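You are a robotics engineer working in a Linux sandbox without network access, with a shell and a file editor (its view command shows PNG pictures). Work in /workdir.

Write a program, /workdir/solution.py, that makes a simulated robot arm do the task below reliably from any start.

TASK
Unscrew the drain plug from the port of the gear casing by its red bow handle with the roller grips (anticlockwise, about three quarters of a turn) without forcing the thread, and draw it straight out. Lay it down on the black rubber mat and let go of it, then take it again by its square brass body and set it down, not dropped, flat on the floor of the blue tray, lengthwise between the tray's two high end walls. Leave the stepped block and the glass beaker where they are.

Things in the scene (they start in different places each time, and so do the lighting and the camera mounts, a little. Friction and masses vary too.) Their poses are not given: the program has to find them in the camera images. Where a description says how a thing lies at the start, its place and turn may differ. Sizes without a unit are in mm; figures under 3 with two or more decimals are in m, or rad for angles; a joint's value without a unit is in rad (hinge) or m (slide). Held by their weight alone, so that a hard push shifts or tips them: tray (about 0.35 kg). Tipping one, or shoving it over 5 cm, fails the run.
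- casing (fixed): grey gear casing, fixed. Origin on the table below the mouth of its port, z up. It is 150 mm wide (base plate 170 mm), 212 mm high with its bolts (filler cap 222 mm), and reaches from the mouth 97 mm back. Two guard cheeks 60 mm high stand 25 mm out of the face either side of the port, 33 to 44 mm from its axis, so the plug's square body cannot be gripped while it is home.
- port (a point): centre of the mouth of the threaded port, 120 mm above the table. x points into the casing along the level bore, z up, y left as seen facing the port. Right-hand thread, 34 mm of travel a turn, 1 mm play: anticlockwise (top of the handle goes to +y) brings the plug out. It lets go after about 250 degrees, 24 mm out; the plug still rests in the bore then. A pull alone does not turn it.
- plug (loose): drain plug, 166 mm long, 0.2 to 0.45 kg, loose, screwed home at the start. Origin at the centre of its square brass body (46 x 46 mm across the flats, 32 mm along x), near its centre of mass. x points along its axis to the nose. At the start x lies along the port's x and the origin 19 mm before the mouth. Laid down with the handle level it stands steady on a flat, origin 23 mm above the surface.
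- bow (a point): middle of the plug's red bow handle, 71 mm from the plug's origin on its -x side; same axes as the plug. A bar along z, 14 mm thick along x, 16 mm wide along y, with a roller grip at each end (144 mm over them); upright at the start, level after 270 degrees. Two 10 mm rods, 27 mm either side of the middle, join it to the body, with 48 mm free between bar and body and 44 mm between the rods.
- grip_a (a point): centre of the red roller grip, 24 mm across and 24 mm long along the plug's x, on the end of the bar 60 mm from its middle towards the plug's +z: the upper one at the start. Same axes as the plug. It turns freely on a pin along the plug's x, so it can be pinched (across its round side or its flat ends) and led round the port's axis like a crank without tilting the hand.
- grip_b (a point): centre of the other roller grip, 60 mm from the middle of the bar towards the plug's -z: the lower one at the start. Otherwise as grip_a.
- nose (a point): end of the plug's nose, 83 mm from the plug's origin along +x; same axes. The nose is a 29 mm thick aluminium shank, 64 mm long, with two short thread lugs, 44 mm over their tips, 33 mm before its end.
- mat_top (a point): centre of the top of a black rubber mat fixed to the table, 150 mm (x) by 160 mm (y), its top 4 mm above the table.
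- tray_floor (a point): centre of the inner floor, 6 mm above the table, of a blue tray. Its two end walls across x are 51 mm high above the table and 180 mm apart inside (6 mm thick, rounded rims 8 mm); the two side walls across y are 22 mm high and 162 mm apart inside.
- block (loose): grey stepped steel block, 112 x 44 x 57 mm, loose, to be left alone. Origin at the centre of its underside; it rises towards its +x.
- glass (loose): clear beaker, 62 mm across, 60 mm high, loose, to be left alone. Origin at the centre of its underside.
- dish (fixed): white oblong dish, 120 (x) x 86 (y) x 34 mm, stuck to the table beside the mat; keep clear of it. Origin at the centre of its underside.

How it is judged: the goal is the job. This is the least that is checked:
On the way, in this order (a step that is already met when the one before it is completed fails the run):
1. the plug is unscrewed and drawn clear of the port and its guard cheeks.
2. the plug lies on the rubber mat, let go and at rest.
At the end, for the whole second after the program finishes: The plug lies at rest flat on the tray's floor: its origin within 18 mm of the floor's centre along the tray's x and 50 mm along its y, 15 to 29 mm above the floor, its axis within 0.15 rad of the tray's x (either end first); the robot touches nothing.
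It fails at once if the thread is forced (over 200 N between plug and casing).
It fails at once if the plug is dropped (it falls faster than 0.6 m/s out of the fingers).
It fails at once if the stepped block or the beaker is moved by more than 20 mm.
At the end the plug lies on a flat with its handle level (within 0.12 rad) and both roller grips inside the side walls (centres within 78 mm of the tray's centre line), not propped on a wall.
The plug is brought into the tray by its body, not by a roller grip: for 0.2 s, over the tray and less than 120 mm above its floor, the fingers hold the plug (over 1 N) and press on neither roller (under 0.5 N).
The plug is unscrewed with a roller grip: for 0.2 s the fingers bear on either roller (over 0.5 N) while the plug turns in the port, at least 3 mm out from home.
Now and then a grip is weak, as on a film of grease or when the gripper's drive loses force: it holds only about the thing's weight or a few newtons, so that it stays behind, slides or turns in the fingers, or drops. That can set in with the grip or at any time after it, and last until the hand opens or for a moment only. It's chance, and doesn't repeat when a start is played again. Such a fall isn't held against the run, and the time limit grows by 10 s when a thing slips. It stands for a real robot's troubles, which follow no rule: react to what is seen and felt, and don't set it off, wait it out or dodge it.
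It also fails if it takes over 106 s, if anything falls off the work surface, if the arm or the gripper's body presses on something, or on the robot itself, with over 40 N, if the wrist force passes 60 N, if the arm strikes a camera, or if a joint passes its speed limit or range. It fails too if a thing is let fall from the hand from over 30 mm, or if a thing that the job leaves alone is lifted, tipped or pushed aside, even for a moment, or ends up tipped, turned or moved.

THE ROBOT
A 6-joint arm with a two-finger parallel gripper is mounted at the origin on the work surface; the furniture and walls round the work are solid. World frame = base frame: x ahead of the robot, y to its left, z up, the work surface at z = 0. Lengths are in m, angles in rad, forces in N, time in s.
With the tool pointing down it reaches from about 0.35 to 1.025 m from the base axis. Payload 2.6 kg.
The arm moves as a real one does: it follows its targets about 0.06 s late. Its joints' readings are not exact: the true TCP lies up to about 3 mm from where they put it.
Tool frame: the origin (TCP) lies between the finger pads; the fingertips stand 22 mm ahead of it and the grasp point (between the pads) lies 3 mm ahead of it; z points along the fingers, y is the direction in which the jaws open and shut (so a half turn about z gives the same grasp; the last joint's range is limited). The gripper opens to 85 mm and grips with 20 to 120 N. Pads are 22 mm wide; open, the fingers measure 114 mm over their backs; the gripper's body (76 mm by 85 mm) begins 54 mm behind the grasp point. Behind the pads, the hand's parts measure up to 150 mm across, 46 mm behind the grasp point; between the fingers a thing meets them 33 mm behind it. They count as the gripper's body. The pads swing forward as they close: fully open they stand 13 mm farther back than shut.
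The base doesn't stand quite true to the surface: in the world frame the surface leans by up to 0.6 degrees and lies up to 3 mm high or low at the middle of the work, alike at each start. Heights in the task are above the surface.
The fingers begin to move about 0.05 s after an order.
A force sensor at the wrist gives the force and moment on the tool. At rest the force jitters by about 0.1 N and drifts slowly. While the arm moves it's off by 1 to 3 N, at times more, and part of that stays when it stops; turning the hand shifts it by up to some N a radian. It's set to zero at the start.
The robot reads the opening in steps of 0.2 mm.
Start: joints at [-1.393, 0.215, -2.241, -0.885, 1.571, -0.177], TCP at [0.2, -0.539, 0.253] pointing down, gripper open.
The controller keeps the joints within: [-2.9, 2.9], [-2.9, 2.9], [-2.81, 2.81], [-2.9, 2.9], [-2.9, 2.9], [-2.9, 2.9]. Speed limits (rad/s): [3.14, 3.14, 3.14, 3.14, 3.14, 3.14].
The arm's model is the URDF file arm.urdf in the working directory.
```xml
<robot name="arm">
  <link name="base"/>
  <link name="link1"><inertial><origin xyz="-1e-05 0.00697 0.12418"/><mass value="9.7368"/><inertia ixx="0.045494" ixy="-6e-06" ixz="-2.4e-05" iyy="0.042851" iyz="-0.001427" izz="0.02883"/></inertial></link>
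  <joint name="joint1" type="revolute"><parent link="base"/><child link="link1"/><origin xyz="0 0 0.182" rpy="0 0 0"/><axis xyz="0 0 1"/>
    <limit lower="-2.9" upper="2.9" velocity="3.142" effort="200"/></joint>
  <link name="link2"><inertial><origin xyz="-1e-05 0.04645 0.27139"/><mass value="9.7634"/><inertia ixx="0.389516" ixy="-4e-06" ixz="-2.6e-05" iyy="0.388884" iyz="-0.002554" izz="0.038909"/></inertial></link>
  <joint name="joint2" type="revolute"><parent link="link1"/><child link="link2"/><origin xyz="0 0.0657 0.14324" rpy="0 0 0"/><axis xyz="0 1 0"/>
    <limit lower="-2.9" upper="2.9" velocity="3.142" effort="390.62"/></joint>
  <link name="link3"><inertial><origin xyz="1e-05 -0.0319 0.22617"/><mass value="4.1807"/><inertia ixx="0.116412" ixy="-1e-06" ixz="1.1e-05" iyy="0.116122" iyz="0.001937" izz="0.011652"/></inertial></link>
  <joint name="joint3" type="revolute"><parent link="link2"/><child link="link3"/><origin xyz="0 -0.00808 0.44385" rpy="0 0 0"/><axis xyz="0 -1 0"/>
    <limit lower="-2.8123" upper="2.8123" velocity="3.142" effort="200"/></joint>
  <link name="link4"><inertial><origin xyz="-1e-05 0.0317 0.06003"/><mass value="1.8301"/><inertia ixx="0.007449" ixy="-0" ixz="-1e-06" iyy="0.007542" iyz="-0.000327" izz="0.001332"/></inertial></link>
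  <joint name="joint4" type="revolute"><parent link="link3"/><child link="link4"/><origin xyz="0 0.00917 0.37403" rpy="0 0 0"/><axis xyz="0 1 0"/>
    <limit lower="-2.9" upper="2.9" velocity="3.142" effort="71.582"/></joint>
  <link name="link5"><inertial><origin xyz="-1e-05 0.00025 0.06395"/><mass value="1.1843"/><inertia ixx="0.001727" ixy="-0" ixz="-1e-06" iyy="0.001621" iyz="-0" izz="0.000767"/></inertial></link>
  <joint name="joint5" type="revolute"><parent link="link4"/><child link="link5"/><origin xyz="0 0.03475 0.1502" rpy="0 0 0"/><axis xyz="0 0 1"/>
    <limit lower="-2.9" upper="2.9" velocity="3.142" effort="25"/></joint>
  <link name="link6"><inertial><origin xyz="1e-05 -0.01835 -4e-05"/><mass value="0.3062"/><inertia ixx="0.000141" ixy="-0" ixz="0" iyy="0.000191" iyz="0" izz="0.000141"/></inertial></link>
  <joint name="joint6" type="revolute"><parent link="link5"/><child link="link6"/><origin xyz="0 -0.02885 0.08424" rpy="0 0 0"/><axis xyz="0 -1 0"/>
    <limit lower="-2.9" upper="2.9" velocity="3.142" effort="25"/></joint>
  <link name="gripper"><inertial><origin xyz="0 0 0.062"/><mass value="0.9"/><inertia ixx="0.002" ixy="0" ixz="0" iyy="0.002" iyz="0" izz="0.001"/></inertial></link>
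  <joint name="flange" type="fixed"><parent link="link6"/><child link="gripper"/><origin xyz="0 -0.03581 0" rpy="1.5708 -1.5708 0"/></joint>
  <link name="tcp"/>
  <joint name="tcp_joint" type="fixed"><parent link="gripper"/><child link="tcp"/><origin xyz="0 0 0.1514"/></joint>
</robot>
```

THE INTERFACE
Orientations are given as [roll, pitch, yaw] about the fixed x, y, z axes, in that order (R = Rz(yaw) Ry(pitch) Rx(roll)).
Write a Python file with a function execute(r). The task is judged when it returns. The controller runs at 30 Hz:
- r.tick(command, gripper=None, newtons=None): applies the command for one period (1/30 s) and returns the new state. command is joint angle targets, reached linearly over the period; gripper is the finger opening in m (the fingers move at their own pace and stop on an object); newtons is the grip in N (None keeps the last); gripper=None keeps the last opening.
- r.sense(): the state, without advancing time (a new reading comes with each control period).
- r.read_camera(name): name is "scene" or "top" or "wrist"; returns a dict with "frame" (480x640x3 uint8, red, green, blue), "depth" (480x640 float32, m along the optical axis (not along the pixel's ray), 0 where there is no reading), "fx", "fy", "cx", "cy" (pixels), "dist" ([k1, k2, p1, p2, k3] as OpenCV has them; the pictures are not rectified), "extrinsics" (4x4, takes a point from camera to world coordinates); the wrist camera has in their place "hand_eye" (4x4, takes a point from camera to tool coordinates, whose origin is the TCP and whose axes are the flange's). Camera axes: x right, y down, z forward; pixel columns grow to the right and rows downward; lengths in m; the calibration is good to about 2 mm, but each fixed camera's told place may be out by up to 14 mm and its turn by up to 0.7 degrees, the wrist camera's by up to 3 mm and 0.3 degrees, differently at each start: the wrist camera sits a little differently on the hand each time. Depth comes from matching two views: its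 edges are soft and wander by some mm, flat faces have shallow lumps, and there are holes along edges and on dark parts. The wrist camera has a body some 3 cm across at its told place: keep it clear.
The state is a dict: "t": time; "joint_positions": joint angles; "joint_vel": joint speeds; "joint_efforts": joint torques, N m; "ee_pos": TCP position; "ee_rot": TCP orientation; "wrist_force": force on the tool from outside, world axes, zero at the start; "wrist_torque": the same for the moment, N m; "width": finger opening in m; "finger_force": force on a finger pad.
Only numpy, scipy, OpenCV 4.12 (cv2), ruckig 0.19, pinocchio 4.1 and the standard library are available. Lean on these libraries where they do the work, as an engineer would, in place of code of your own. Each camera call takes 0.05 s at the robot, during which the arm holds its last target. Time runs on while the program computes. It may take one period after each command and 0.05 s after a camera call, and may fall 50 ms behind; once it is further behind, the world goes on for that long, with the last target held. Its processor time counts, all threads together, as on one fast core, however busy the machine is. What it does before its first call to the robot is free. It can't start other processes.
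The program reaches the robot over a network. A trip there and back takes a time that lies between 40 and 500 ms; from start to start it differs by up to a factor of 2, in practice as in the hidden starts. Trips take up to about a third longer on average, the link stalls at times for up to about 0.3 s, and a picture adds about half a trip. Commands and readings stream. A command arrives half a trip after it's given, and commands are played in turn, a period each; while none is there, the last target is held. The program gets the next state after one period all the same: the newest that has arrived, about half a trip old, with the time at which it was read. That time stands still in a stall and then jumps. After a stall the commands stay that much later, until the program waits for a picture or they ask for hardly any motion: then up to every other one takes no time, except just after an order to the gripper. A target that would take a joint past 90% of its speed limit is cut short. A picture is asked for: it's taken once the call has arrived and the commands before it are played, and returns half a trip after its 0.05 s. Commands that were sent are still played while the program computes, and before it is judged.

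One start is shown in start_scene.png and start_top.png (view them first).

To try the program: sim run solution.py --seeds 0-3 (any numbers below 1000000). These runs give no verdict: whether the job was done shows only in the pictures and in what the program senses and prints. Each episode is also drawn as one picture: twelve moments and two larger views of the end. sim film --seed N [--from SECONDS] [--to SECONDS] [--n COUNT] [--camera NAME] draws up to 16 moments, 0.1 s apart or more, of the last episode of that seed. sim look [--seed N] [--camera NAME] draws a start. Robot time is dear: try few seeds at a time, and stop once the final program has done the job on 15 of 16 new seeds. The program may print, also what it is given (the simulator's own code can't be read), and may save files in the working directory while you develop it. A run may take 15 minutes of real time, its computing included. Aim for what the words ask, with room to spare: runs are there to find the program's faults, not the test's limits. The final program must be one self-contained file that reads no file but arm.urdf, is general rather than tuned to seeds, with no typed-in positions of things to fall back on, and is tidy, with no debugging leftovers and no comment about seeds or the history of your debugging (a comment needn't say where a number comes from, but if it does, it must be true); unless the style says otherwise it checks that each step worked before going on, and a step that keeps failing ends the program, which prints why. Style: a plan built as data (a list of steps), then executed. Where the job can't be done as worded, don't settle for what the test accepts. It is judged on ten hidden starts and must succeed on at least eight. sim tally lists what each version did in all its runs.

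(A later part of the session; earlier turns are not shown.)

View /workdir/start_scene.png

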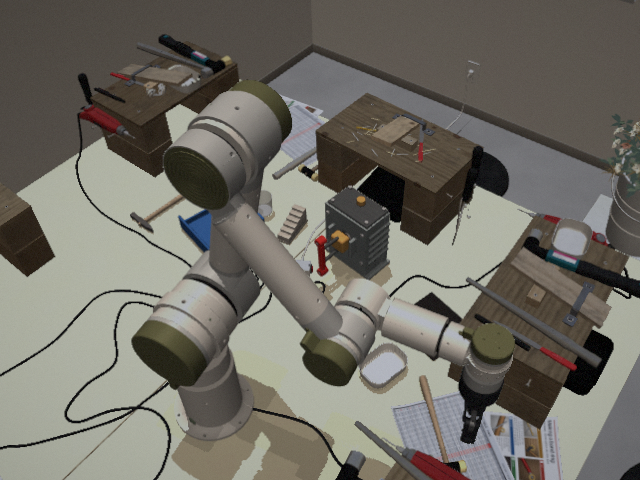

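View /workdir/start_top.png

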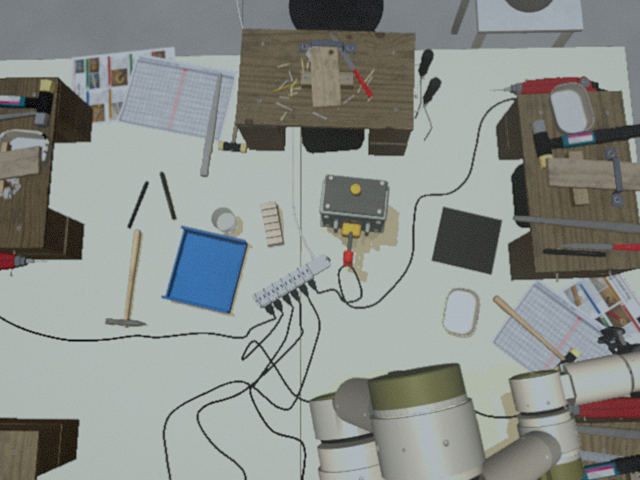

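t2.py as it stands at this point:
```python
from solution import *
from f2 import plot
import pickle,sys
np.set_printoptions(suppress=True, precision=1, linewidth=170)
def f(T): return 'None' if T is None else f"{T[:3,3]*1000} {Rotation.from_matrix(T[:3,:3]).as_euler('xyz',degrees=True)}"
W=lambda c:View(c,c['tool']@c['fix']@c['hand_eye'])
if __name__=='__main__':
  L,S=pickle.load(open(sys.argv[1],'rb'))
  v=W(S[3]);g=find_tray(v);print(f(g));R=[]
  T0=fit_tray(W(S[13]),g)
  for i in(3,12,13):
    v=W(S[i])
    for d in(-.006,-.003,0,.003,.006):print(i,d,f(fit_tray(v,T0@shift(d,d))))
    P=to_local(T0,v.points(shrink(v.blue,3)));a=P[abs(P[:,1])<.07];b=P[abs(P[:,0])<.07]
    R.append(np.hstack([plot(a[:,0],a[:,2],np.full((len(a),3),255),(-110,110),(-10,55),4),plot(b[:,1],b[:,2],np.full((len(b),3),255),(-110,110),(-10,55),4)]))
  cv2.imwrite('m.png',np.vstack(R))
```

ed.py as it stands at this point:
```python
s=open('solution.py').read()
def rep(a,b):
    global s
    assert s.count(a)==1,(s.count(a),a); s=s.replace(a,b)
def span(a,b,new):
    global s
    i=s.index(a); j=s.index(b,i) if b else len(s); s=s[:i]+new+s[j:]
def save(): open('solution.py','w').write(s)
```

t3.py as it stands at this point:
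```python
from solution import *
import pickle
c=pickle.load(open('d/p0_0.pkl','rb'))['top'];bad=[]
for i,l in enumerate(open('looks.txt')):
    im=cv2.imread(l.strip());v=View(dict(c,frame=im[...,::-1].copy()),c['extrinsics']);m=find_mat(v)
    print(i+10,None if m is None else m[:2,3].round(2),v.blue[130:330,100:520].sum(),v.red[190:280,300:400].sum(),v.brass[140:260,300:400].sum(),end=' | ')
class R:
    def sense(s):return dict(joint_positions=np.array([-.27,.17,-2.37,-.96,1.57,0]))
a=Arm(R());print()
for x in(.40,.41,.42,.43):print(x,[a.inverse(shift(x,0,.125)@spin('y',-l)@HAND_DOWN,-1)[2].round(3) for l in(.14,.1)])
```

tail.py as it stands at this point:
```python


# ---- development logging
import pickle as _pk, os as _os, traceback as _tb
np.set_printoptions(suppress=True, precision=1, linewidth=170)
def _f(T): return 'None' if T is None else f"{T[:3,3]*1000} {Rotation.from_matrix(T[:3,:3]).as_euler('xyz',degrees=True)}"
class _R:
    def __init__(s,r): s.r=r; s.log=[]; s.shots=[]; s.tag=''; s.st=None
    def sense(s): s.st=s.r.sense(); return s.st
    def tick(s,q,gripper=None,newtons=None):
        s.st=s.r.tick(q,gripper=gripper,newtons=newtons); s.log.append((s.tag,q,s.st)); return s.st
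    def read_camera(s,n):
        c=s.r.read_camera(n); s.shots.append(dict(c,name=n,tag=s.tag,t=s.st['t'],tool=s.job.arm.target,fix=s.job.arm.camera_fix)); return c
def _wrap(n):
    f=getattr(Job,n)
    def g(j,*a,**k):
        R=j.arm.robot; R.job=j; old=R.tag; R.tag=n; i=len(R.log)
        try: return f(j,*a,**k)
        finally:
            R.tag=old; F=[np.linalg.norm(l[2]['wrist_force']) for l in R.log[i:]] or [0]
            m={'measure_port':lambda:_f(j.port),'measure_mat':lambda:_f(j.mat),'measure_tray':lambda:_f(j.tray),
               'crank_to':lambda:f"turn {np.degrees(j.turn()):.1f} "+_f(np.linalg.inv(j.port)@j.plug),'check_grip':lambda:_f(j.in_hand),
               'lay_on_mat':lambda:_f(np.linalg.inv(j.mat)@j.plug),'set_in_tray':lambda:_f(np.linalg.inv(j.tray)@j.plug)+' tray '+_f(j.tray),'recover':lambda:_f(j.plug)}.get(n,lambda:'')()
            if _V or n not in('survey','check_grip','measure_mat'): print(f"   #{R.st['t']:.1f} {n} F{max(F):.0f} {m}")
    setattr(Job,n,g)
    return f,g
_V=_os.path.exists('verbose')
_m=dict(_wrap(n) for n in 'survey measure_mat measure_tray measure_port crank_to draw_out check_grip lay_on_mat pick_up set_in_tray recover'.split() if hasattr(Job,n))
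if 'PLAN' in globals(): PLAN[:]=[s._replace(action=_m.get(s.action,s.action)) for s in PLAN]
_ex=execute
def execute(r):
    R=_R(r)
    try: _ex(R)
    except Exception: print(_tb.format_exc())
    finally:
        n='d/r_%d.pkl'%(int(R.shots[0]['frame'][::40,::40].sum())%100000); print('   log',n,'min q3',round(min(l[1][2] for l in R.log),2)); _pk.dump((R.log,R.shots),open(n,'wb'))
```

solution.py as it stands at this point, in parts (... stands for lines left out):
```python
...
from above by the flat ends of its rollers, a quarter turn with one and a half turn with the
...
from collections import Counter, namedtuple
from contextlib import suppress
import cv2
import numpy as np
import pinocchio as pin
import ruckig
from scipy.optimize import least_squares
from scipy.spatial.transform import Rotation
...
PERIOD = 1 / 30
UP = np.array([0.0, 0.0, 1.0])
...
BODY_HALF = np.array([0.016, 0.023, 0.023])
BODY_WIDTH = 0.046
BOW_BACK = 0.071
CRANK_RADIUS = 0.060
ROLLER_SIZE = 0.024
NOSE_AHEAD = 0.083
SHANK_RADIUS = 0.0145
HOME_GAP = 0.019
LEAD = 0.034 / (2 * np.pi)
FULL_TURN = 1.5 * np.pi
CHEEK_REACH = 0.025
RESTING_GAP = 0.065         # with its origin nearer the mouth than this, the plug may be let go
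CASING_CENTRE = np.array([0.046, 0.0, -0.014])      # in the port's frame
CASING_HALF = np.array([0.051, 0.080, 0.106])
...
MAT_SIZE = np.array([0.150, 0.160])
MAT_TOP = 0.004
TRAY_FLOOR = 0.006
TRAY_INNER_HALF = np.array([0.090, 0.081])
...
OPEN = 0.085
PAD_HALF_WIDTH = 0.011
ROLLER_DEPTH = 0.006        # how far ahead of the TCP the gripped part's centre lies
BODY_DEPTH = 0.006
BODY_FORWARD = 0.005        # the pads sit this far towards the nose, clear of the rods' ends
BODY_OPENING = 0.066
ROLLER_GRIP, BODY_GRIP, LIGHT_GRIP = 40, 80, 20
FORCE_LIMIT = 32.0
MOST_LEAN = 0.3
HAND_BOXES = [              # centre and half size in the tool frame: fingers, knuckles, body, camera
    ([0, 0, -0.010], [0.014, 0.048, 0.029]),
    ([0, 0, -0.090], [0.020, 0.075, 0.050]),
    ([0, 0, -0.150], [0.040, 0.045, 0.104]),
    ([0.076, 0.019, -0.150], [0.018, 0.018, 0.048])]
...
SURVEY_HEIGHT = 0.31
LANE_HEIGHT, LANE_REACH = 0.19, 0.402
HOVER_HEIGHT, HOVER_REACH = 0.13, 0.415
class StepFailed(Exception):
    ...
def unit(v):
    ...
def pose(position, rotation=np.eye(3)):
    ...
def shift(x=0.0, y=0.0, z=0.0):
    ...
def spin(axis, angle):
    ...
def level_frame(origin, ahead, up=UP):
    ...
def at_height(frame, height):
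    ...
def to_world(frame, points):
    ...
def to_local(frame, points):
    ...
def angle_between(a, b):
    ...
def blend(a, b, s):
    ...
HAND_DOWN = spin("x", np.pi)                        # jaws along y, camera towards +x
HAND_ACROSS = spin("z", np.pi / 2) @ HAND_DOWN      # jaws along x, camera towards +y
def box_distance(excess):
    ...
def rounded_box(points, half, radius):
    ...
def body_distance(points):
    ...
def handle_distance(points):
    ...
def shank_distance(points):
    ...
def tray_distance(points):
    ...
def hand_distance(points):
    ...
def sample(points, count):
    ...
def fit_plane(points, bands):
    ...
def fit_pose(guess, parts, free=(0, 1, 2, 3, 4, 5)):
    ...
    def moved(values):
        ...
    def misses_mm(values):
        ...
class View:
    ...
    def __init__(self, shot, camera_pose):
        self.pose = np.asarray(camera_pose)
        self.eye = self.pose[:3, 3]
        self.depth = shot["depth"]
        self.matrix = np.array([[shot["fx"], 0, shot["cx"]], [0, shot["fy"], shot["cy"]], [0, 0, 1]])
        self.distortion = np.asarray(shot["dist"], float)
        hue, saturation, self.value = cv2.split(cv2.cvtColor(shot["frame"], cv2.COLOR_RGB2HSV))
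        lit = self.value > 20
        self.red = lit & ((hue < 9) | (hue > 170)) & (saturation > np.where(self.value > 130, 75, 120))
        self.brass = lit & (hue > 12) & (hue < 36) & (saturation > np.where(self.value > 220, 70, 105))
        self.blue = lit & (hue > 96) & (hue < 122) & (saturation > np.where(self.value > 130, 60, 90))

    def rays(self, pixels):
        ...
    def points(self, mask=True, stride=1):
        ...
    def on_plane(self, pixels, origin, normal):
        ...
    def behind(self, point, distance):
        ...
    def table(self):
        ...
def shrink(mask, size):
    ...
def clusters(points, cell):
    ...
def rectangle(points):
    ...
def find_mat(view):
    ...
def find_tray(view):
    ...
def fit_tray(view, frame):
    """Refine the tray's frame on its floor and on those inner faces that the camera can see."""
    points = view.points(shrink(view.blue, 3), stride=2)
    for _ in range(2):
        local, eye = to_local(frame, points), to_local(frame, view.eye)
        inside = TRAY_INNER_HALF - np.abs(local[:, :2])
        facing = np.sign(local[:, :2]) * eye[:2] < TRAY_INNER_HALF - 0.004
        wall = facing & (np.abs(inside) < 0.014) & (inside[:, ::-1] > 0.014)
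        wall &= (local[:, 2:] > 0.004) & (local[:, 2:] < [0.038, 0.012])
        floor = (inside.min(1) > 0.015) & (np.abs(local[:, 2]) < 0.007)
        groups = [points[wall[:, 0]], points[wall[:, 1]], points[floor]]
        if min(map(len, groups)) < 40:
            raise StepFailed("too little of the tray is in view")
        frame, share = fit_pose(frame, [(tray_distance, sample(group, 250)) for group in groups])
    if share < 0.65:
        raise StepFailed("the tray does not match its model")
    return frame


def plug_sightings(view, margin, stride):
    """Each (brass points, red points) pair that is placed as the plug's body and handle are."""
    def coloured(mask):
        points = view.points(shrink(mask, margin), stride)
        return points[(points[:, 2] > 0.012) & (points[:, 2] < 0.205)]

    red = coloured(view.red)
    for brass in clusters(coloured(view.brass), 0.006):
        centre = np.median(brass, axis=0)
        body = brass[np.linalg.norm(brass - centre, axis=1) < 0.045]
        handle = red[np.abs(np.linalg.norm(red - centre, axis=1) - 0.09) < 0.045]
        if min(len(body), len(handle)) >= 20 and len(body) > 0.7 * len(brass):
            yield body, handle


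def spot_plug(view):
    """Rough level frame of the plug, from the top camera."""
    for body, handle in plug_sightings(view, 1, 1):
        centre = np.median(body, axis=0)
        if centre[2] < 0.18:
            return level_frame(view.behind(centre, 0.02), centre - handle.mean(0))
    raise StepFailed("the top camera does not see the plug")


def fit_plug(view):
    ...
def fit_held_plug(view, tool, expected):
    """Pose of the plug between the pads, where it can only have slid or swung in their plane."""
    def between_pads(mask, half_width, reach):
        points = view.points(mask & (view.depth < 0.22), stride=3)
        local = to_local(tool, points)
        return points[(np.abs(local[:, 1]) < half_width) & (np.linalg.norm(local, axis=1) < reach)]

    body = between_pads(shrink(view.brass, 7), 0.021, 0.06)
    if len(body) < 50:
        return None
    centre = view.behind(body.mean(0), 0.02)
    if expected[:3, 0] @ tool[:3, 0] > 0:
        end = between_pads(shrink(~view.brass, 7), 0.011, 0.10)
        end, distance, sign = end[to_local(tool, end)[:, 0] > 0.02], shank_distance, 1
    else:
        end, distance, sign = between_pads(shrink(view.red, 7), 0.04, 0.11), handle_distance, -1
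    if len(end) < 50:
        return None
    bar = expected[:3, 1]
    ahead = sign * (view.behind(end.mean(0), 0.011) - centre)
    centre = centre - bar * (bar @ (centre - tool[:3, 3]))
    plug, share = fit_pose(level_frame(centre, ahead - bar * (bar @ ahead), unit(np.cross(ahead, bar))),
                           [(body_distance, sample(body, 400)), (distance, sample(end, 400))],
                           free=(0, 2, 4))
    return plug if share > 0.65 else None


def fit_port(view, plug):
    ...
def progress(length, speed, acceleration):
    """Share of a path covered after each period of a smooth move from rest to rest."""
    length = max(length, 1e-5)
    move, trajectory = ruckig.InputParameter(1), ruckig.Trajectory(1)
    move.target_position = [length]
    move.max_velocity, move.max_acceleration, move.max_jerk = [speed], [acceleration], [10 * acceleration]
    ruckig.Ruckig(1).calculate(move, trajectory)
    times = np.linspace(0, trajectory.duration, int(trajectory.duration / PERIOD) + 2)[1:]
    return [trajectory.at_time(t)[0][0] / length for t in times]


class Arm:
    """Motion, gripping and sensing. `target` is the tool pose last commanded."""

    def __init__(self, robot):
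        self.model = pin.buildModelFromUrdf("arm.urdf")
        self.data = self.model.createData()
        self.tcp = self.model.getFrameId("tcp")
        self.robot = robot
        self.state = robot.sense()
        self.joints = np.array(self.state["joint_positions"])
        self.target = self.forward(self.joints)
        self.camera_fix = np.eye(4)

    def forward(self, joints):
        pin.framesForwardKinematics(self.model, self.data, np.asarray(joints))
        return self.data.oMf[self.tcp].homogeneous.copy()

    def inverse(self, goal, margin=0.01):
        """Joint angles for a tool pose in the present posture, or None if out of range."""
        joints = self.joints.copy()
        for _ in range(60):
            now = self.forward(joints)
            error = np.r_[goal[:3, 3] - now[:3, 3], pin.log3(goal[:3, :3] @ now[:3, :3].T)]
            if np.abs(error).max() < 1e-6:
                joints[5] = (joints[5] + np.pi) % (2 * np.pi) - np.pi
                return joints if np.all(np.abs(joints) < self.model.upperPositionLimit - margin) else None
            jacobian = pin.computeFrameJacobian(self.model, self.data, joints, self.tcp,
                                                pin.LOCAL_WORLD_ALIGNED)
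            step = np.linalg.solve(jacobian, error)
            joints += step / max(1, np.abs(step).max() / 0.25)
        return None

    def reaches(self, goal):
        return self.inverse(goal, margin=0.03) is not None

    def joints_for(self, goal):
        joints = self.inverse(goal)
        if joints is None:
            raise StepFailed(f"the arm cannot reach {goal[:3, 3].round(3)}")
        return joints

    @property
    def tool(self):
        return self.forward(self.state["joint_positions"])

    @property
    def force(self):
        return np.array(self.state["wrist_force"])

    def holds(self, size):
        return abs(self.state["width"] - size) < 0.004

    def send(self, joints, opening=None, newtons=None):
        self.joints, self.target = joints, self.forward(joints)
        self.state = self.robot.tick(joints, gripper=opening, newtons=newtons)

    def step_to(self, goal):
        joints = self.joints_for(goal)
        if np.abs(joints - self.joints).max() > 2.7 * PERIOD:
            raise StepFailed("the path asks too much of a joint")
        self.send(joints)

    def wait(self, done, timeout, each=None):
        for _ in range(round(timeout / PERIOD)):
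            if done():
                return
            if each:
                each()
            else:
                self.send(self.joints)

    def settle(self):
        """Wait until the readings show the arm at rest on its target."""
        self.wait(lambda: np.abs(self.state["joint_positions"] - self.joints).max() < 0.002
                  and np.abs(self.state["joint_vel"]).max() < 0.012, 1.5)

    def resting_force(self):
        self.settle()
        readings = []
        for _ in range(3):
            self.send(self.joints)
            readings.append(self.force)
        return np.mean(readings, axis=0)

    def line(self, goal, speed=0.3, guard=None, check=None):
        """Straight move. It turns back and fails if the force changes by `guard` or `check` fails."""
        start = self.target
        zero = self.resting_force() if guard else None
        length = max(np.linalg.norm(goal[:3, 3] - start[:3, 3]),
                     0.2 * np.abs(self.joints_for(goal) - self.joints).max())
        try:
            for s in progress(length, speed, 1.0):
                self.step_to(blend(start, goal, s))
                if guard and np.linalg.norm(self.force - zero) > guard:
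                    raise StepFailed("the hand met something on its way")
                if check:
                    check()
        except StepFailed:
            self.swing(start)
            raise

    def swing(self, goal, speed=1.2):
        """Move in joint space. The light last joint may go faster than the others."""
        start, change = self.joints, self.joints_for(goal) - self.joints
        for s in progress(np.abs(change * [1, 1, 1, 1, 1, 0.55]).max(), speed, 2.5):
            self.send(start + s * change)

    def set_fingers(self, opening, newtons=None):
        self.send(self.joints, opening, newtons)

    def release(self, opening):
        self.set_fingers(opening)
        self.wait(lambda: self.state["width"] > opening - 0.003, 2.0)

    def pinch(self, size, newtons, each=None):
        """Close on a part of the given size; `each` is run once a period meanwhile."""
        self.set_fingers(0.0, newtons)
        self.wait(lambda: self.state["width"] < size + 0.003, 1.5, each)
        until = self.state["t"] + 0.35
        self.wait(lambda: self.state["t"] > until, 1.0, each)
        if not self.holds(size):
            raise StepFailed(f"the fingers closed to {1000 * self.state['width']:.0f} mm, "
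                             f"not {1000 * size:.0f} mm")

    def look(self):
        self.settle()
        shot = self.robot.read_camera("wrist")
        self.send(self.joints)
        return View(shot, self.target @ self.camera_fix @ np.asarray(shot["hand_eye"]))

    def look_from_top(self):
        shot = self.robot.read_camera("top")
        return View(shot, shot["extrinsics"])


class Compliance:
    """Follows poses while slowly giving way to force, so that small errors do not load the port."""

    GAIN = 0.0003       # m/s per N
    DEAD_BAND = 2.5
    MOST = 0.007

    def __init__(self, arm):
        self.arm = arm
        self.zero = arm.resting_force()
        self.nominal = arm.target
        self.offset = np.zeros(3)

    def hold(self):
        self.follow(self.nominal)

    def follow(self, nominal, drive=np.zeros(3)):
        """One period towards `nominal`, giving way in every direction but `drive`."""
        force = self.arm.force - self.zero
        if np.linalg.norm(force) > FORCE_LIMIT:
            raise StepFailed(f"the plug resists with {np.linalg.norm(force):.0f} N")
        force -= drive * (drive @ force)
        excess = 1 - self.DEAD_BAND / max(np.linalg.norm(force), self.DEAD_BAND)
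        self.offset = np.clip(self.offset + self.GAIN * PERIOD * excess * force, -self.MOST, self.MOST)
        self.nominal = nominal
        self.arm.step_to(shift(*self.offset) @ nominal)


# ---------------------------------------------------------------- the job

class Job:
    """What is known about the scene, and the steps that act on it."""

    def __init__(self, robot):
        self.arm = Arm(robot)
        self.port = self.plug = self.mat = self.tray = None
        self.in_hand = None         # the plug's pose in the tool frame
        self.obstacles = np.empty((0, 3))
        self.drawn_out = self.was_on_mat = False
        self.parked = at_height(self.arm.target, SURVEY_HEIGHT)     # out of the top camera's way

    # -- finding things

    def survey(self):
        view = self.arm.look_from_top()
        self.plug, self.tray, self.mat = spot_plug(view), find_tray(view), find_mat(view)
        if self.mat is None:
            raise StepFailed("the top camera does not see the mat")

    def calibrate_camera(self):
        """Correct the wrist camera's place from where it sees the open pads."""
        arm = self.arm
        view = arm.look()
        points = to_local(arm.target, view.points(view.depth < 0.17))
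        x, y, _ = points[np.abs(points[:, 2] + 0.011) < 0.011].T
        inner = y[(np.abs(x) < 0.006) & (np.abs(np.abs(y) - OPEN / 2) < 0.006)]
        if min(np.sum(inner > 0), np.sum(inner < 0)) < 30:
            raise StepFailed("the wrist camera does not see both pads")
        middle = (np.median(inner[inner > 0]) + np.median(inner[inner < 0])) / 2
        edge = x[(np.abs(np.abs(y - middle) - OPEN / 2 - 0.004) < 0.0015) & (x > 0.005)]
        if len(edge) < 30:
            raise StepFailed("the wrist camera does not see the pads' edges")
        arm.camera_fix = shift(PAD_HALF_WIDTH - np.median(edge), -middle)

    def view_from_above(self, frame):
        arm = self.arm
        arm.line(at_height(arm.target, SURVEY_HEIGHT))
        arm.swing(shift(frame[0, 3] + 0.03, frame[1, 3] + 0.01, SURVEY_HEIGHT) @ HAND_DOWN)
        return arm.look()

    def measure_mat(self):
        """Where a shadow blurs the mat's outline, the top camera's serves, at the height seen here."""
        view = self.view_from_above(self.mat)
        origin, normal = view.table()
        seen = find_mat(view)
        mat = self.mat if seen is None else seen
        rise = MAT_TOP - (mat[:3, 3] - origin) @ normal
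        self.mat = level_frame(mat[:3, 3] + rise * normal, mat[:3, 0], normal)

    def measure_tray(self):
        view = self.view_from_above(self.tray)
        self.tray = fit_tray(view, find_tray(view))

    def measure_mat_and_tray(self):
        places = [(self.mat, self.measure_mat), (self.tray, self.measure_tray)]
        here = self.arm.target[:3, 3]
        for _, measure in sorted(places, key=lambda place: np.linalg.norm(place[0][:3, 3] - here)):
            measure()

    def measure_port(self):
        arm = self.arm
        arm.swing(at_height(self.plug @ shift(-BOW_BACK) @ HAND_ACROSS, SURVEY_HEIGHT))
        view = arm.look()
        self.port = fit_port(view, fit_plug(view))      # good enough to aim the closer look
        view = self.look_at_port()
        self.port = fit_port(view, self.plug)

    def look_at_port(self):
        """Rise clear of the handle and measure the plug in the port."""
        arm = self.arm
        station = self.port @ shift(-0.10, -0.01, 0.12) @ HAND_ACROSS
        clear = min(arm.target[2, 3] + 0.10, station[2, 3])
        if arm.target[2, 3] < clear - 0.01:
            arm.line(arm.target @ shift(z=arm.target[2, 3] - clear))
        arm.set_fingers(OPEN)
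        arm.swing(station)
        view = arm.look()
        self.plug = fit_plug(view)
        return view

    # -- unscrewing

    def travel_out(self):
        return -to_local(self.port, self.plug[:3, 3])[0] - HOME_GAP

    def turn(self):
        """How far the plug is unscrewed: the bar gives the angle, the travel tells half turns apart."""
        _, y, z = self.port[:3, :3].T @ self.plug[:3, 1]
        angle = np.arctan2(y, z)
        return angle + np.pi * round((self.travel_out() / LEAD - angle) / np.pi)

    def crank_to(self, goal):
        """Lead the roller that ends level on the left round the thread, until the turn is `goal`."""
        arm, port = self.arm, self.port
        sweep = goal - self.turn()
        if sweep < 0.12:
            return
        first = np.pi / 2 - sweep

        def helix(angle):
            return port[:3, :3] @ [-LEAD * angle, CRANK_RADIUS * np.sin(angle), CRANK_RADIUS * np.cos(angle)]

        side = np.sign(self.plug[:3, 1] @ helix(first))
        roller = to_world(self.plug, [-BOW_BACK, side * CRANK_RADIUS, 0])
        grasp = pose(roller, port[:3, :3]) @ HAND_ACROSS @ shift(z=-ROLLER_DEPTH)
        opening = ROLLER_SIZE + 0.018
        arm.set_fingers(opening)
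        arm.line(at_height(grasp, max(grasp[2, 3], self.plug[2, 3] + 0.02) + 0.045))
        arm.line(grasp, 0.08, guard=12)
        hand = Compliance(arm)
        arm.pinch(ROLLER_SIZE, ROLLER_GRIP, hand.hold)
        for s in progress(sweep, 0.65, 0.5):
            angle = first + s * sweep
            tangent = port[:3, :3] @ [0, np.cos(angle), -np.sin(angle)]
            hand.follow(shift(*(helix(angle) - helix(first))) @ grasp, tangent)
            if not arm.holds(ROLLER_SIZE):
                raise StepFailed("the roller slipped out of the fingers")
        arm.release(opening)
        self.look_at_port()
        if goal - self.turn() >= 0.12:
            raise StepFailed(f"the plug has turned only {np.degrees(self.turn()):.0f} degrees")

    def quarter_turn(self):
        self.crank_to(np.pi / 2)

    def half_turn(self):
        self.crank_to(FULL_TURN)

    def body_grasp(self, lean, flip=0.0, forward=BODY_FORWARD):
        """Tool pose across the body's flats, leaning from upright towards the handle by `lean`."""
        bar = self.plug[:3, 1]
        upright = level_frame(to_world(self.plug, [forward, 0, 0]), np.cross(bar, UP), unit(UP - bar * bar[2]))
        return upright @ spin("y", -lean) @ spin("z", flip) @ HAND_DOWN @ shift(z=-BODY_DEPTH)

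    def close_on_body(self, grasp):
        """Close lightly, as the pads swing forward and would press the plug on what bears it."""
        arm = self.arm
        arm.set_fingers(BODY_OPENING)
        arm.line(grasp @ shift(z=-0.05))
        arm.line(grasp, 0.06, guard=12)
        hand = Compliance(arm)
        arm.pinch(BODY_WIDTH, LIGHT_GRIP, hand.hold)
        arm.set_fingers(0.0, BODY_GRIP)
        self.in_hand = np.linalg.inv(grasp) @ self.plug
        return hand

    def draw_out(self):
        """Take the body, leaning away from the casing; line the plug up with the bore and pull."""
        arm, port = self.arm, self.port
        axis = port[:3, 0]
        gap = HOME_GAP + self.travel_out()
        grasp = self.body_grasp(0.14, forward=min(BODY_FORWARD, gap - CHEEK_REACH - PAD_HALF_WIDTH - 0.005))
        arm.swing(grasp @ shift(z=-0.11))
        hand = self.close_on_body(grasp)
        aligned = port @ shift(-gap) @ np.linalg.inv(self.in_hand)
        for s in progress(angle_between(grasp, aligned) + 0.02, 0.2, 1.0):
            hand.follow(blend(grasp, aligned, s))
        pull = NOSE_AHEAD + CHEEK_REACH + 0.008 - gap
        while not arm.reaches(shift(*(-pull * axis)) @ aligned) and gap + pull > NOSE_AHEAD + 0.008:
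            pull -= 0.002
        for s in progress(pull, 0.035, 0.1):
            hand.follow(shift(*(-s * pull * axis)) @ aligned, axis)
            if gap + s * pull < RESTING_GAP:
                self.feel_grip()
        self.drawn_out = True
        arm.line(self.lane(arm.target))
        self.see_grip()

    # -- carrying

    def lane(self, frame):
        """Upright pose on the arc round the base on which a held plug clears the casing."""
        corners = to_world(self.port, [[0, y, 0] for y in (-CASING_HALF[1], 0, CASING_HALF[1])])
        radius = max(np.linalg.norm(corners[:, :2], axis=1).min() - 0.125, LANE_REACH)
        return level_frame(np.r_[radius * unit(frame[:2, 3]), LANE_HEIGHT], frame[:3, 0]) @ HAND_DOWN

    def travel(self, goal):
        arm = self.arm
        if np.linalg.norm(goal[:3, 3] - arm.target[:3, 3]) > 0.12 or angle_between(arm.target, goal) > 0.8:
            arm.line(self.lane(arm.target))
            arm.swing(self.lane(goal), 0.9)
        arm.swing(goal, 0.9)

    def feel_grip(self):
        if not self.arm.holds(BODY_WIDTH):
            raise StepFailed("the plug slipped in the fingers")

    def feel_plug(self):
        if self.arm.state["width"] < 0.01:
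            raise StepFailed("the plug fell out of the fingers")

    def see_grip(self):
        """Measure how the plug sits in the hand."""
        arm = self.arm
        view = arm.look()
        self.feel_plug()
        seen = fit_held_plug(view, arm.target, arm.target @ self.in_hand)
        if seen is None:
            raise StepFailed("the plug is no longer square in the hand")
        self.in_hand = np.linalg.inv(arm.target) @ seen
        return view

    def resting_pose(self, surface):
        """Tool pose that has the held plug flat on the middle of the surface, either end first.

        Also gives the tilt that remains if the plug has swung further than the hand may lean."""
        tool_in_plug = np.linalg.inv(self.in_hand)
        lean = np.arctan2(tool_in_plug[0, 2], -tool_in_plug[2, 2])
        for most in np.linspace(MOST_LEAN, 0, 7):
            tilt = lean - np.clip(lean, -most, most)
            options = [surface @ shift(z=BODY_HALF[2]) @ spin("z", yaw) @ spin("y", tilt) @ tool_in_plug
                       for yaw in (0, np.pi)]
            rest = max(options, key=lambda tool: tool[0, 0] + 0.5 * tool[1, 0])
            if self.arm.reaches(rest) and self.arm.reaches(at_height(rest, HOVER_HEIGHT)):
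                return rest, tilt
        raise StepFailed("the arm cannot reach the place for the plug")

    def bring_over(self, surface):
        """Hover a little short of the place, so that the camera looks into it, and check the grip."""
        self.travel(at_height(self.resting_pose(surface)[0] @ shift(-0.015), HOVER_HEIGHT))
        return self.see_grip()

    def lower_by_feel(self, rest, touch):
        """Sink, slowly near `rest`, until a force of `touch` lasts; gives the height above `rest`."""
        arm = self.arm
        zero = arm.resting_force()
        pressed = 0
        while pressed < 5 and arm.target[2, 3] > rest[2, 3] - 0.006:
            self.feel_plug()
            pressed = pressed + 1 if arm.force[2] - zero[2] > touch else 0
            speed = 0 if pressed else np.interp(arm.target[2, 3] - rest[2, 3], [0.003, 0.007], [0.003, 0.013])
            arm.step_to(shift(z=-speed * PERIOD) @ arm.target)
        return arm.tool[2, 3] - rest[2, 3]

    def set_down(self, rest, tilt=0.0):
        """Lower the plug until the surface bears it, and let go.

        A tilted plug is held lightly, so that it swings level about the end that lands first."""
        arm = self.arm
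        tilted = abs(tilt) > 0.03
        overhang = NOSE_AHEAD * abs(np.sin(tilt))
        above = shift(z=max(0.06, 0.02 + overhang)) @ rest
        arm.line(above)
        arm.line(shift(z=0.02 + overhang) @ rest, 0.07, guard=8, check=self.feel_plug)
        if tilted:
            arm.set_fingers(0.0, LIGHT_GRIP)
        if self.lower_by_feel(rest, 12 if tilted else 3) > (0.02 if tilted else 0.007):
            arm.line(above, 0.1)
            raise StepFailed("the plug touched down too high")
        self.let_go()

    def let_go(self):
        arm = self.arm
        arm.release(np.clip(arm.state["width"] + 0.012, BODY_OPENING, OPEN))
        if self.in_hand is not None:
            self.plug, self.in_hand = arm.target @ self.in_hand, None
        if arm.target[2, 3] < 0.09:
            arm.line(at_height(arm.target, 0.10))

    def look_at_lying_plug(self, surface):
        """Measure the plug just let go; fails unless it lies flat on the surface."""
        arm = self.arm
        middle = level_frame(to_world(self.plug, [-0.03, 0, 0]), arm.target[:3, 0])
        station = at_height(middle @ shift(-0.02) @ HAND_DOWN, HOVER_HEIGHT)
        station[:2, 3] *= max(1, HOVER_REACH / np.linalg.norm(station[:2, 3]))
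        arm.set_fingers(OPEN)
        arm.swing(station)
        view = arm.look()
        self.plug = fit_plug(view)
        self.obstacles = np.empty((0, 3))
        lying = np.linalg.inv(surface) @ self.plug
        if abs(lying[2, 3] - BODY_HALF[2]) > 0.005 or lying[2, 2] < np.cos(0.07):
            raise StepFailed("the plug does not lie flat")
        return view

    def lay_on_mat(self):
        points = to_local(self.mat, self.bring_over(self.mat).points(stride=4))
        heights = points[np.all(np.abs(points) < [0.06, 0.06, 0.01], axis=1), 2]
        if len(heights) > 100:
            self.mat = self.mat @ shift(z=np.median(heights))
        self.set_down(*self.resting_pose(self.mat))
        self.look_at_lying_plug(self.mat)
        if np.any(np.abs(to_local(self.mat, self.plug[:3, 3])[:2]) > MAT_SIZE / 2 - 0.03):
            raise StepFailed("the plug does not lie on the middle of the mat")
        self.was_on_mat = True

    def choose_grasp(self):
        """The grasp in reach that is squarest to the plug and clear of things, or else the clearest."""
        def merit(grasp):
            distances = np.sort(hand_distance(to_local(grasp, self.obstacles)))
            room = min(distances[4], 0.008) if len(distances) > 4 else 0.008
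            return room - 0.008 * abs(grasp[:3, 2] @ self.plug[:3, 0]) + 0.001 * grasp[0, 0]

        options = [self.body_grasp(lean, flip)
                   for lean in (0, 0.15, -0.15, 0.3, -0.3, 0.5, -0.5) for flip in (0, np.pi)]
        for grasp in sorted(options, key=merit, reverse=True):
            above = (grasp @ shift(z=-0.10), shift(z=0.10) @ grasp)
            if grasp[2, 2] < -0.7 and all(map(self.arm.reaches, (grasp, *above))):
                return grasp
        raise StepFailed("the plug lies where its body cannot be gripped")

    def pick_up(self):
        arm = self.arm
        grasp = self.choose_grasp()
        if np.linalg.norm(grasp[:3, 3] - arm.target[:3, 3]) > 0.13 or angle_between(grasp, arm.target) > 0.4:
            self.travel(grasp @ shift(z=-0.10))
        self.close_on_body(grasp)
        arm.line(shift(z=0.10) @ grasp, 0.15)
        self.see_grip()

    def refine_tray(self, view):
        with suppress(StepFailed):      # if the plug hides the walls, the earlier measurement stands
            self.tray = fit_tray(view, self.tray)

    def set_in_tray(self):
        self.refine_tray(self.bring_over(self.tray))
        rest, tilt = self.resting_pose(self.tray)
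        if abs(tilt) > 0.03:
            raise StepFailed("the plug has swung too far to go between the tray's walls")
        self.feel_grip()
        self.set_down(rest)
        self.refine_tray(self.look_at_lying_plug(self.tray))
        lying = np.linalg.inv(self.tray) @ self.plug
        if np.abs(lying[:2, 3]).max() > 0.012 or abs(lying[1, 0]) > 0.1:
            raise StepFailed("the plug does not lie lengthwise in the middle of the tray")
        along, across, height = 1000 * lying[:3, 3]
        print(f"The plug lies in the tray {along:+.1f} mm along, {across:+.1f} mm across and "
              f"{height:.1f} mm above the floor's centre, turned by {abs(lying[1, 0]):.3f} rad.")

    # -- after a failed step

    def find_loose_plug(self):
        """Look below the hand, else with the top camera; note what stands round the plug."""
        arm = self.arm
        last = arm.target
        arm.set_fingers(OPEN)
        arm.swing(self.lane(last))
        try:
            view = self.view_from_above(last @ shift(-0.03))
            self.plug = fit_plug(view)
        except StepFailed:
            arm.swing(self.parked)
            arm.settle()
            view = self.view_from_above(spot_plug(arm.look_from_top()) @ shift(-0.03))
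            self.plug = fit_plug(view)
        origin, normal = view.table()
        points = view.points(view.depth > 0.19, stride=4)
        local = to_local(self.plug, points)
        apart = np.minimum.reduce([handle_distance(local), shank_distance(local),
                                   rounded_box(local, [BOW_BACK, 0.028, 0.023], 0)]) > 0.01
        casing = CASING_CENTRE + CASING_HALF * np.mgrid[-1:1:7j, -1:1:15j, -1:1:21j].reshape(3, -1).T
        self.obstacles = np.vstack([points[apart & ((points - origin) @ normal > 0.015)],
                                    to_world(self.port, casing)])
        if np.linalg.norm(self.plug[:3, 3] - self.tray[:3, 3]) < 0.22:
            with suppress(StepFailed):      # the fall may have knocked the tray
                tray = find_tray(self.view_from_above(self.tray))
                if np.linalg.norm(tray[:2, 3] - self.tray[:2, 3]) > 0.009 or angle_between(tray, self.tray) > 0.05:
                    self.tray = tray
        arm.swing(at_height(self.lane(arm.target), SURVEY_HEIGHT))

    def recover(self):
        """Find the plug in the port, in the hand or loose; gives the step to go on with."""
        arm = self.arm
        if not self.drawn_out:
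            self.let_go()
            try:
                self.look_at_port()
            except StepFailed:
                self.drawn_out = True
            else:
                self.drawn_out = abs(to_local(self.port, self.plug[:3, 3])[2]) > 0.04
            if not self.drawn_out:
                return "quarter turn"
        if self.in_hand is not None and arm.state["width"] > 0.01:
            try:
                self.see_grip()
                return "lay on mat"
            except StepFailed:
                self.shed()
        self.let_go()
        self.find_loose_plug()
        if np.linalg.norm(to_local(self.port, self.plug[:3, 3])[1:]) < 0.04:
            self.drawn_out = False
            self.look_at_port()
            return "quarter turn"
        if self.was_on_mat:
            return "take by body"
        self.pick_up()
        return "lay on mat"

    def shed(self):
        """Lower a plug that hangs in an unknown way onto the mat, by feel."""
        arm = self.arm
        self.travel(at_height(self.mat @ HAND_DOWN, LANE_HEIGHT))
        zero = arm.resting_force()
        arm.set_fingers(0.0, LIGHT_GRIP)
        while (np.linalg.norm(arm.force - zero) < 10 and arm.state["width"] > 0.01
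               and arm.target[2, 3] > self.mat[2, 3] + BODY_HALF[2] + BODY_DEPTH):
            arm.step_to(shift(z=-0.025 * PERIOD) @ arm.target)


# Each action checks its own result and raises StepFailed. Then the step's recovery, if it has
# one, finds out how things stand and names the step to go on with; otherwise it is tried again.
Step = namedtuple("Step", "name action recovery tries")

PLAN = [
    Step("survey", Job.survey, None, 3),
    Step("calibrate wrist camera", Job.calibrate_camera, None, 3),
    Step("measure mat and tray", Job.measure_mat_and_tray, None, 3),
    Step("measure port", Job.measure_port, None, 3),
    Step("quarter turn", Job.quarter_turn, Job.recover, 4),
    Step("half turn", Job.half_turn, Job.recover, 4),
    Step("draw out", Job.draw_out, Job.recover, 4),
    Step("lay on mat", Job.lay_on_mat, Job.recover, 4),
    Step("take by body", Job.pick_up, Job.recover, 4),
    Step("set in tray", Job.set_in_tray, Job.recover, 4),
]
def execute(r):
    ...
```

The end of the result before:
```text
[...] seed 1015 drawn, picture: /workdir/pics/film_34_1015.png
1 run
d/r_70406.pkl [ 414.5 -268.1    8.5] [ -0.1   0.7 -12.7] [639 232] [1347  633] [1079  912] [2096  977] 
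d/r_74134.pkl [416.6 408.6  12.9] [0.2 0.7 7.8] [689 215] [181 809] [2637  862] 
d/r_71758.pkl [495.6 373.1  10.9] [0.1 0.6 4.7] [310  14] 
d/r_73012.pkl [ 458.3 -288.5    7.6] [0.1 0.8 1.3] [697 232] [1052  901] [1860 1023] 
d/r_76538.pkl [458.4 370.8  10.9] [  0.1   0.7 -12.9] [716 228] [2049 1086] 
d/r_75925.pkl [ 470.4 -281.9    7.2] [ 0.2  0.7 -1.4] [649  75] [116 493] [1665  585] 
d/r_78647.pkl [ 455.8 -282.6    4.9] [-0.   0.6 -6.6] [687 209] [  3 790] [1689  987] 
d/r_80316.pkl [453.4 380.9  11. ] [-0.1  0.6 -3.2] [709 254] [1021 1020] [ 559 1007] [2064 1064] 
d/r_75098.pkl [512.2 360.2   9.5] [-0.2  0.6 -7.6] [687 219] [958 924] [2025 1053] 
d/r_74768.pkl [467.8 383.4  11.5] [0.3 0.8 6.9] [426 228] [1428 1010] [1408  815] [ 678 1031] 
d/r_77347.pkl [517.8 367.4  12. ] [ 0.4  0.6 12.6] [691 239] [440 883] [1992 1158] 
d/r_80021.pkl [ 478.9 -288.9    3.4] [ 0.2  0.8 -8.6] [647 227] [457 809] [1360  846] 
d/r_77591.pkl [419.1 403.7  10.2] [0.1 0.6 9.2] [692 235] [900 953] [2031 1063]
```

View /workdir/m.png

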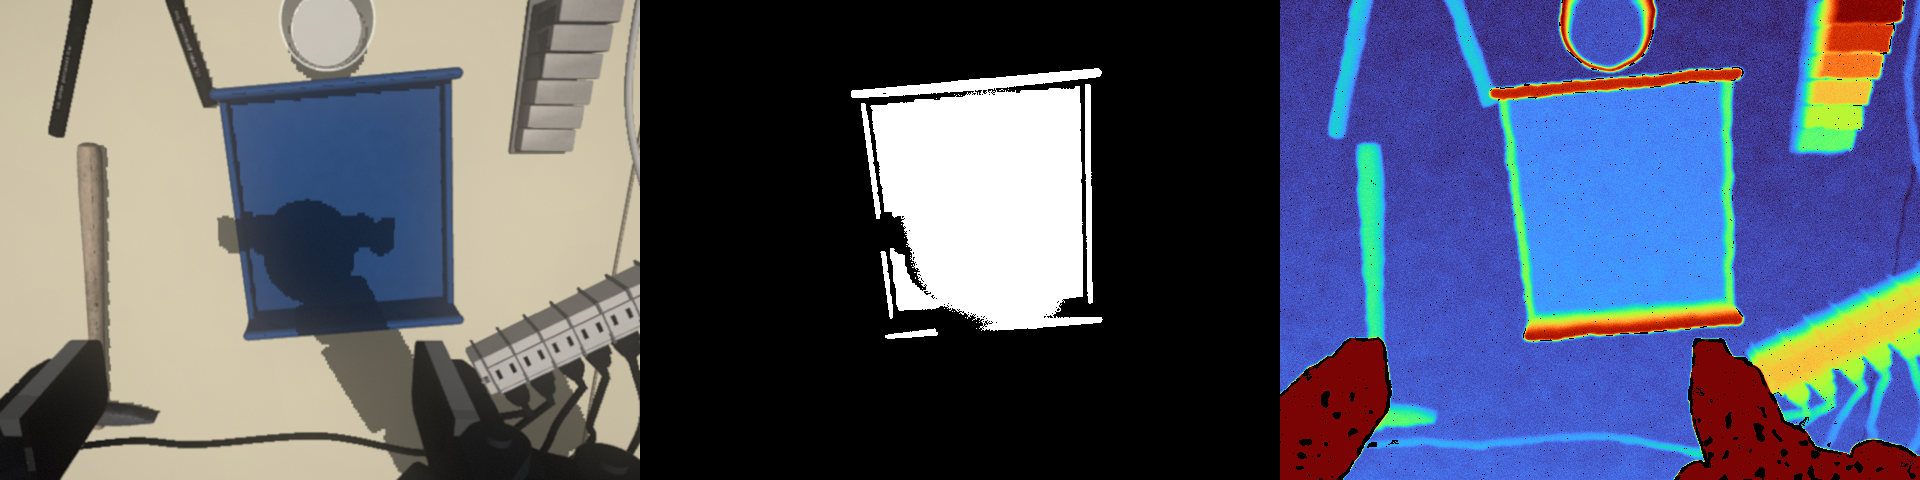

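```bash
cd /workdir; cat > t5.py <<'E'
from t2 import *
import glob
bad=Counter();tot=Counter();err={}
for n in glob.glob('d/r_*'):
  L,S=pickle.load(open(n,'rb'));c=[c for c in S if c['tag']=='measure_tray'][0];T=find_tray(W(c))
  jobs=[('tray',c,lambda v:fit_tray(v,find_tray(v)))]
  if len(S)>12:
    jobs+=[('port',c,fit_plug) for c in S[4:8]]+[('final',S[-1],fit_plug),('tray2',S[-1],lambda v:fit_tray(v,T)),('mat',[c for c in S if c['tag']=='lay_on_mat'][-1],fit_plug)]
    if '74134' not in n: jobs+=[('held',c,lambda v,c=c:fit_held_plug(v,c['tool'],c['tool']@HAND_DOWN)) for c in([c for c in S if c['tag'] in('draw_out','check_grip')][0],S[-2])]
  for k,c,fn in jobs:
    ref=None
    for h in(0,15,30,45):
      tot[k,h]+=1
      try:r=fn(W(dict(c,frame=(c['frame']*(1-h/255)+h).astype(np.uint8))))
      except StepFailed:r=None
      if r is None:bad[k,h]+=1;continue
      if ref is None:ref=r
      err[k,h]=max(err.get((k,h),0),round(1000*float(np.linalg.norm(r[:3,3]-ref[:3,3])),1))
print('failed',dict(bad));print(err)
E
echo before; python3 t5.py
cat > e6.py <<'E'
from ed import *
span('        self.red = lit','    def rays','''        self.red = lit & ((hue < 9) | (hue > 170)) & (saturation > 80)
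        self.blue = lit & (hue > 96) & (hue < 122) & (saturation > 65)
        self.pale_brass = lit & (hue > 12) & (hue < 36) & (saturation > 65)     # as under glare or haze
        self.brass = self.pale_brass & ((saturation > 105) | (self.value > 220))

''')
rep('points = view.points(shrink(view.blue, 3), stride=2)\n    for _','points = view.points(shrink(~view.red, 7), stride=2)\n    for _')
rep('''can see."""
    points''','''can see.

    They are picked out by their place, since in shade they have little colour."""
    points''')
span('    for brass in clusters','def spot_plug','''    for mask in (view.brass, view.pale_brass):
        for brass in clusters(coloured(mask), 0.006):
            centre = np.median(brass, axis=0)
            body = brass[np.linalg.norm(brass - centre, axis=1) < 0.045]
            handle = red[np.abs(np.linalg.norm(red - centre, axis=1) - 0.09) < 0.045]
            if min(len(body), len(handle)) >= 20 and len(body) > 0.7 * len(brass):
                yield body, handle


''')
rep('shrink(view.brass, 7)','shrink(view.pale_brass, 7)')
rep('shrink(~view.brass, 7)','shrink(~view.pale_brass, 7)')
save()
E
python3 e6.py; echo after; python3 t5.py; python3 t3.py | head -1 | tr '|' '\n' | awk '{print $(NF-2),$(NF-1),$NF}' | sort -n | sed -n '2,3p;$p'; python3 t3.py | grep -c None
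python3 - <<'E'
from t2 import *
import glob
for n in glob.glob('d/r_*'):
    L,S=pickle.load(open(n,'rb'));v=View(S[0],S[0]['extrinsics']);c=[c for c in S if c['tag']=='measure_tray'][0];T=fit_tray(W(c),find_tray(W(c)))
    def d(c):
        try:return to_local(T,fit_tray(W(c),T)[:3,3])*1000
        except StepFailed as e:return e
    sat=cv2.cvtColor(S[-2]['frame'],cv2.COLOR_RGB2HSV)[150:280,200:260,1]
    print(f(spot_plug(v)),f(find_tray(v)),f(T),d(S[-2]),d(S[-1]),np.percentile(sat,90))
E
```

```text
before
failed {('tray', 30): 9, ('tray', 45): 13, ('tray2', 30): 3, ('tray2', 45): 11, ('held', 45): 21, ('port', 45): 18, ('tray', 0): 1, ('tray', 15): 2, ('held', 30): 10, ('port', 30): 1, ('port', 15): 1, ('tray2', 15): 1}
{('tray', 0): 0, ('tray', 15): 0.2, ('port', 0): 0, ('port', 15): 0.4, ('port', 30): 1.0, ('port', 45): 2.3, ('final', 0): 0, ('final', 15): 0.3, ('final', 30): 0.3, ('final', 45): 0.5, ('tray2', 0): 0, ('tray2', 15): 0.1, ('mat', 0): 0, ('mat', 15): 0.2, ('mat', 30): 0.2, ('mat', 45): 0.5, ('held', 0): 0, ('held', 15): 0.1, ('held', 30): 0.8, ('tray', 30): 0.4, ('tray2', 30): 0.5, ('tray2', 45): 0.1, ('held', 45): 0.9}
after
failed {}
{('tray', 0): 0, ('tray', 15): 0.2, ('tray', 30): 0.1, ('tray', 45): 0.1, ('port', 0): 0, ('port', 15): 0.4, ('port', 30): 0.8, ('port', 45): 1.8, ('final', 0): 0, ('final', 15): 0.3, ('final', 30): 0.3, ('final', 45): 1.0, ('tray2', 0): 0, ('tray2', 15): 0.1, ('tray2', 30): 0.1, ('tray2', 45): 0.1, ('mat', 0): 0, ('mat', 15): 0.2, ('mat', 30): 0.3, ('mat', 45): 0.2, ('held', 0): 0, ('held', 15): 0.2, ('held', 30): 0.2, ('held', 45): 0.2}
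4838 176 351
4890 124 311
5416 170 392
0
[568.5   2.5 116.2] [ 0.   0.  -3.6] [ 406.  -260.2    4. ] [  0.2   0.8 -13.4] [ 416.1 -268.3    8.1] [  0.    0.9 -13.7] [2.3 0.6 1.8] [2.  0.5 0.7] 22.0
[582.5  22.5 128.1] [ 0.  0. -4.] [424.7 407.4  14.9] [-0.1  0.3  9. ] [423.8 409.   12.5] [0.3 0.7 8. ] [2.  0.  0.3] [2.4 0.1 0.5] 162.0
[550.2  -1.2 117.5] [  0.   0. -11.] [486.5 399.   14.9] [0.7 0.6 5.5] [496.3 373.3  10.7] [0.1 0.7 5.1] [ 0.1  0.2 -0. ] [-0.1  0.5 -0.1] 129.0
[578.1  40.2 124.3] [ 0.   0.  -8.5] [ 479.6 -289.     8.7] [ 0.3 -0.1  1.7] [ 465.7 -289.2    7. ] [0.1 1.  1.4] [1.9 1.3 0.2] [ 2.3  1.1 -0.3] 8.0
[605.3 -57.1 121.1] [  0.    0.  -10.8] [477.  370.2  13.2] [  0.1   0.7 -13.1] [462.6 369.9  10.4] [  0.2   1.  -13. ] [2.  0.2 0.6] [ 1.2  0.4 -0.6] 9.0
[549.2 -17.5 112.4] [ 0.   0.  15.4] [ 468.4 -265.4   -3.1] [ 0.6  0.6 -1.2] [ 472.  -282.8    6.8] [ 0.4  1.  -1.6] [ 2.9 -0.6  1.9] [ 1.8 -0.2  0.2] 26.0
[548.5  25.7 124. ] [0.  0.  6.8] [ 477.5 -282.8   11.3] [ 0.4  0.4 -7. ] [ 460.4 -283.8    4.6] [ 0.1  0.8 -6.7] [1.6 0.7 1.3] [1.7 1.  0.8] 10.0
[517.6 -10.1 125.2] [ 0.  0. 10.] [460.2 379.3  15.8] [ 0.1  0.5 -2.9] [455.2 380.   10.5] [ 0.   0.6 -2.8] [-0.3  1.4 -0.2] [ 0.   2.1 -0.3] 27.0
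[554.4 -52.4 118.4] [0.  0.  4.6] [508.1 369.6   9.4] [ 0.2  0.7 -9.4] [513.7 360.6   9.2] [-0.3  0.7 -8.6] [0.6 1.4 0.3] [ 0.1  2.  -1. ] 21.0
[568.7 -30.1 124. ] [0.  0.  8.8] [468.6 372.4  12.3] [-0.2  0.7  7.1] [469.7 382.5  11.1] [0.2 0.9 6.3] [2.2 1.5 1.3] [ 0.9  1.  -0.9] 17.0
[581.7  19.1 126.6] [0.  0.  0.5] [523.2 357.1  17.1] [-0.1  0.7 12.5] [521.5 363.5  11.7] [ 0.3  0.6 12.7] [ 1.   0.1 -0.6] [ 1.3 -0.  -1.9] 13.0
[600.9  38.5 110.4] [ 0.   0.  -6.8] [ 476.  -286.4   -4.1] [ 0.1  0.8 -9.7] [ 481.9 -288.5    2.9] [ 0.1  0.9 -8. ] [ 2.2 -0.3  1.5] [ 2.7 -0.5  1. ] 14.0
[575.2  -1.5 109.3] [ 0.   0.  -6.5] [428.4 409.9   2.6] [0.3 0.5 9.1] [422.6 404.8   9.8] [0.1 0.8 9.6] [ 1.4  0.5 -0.1] [ 1.4  0.4 -1.1] 18.0
awk: cmd. line:1: (FILENAME=- FNR=81) fatal: attempt to access field -2
```

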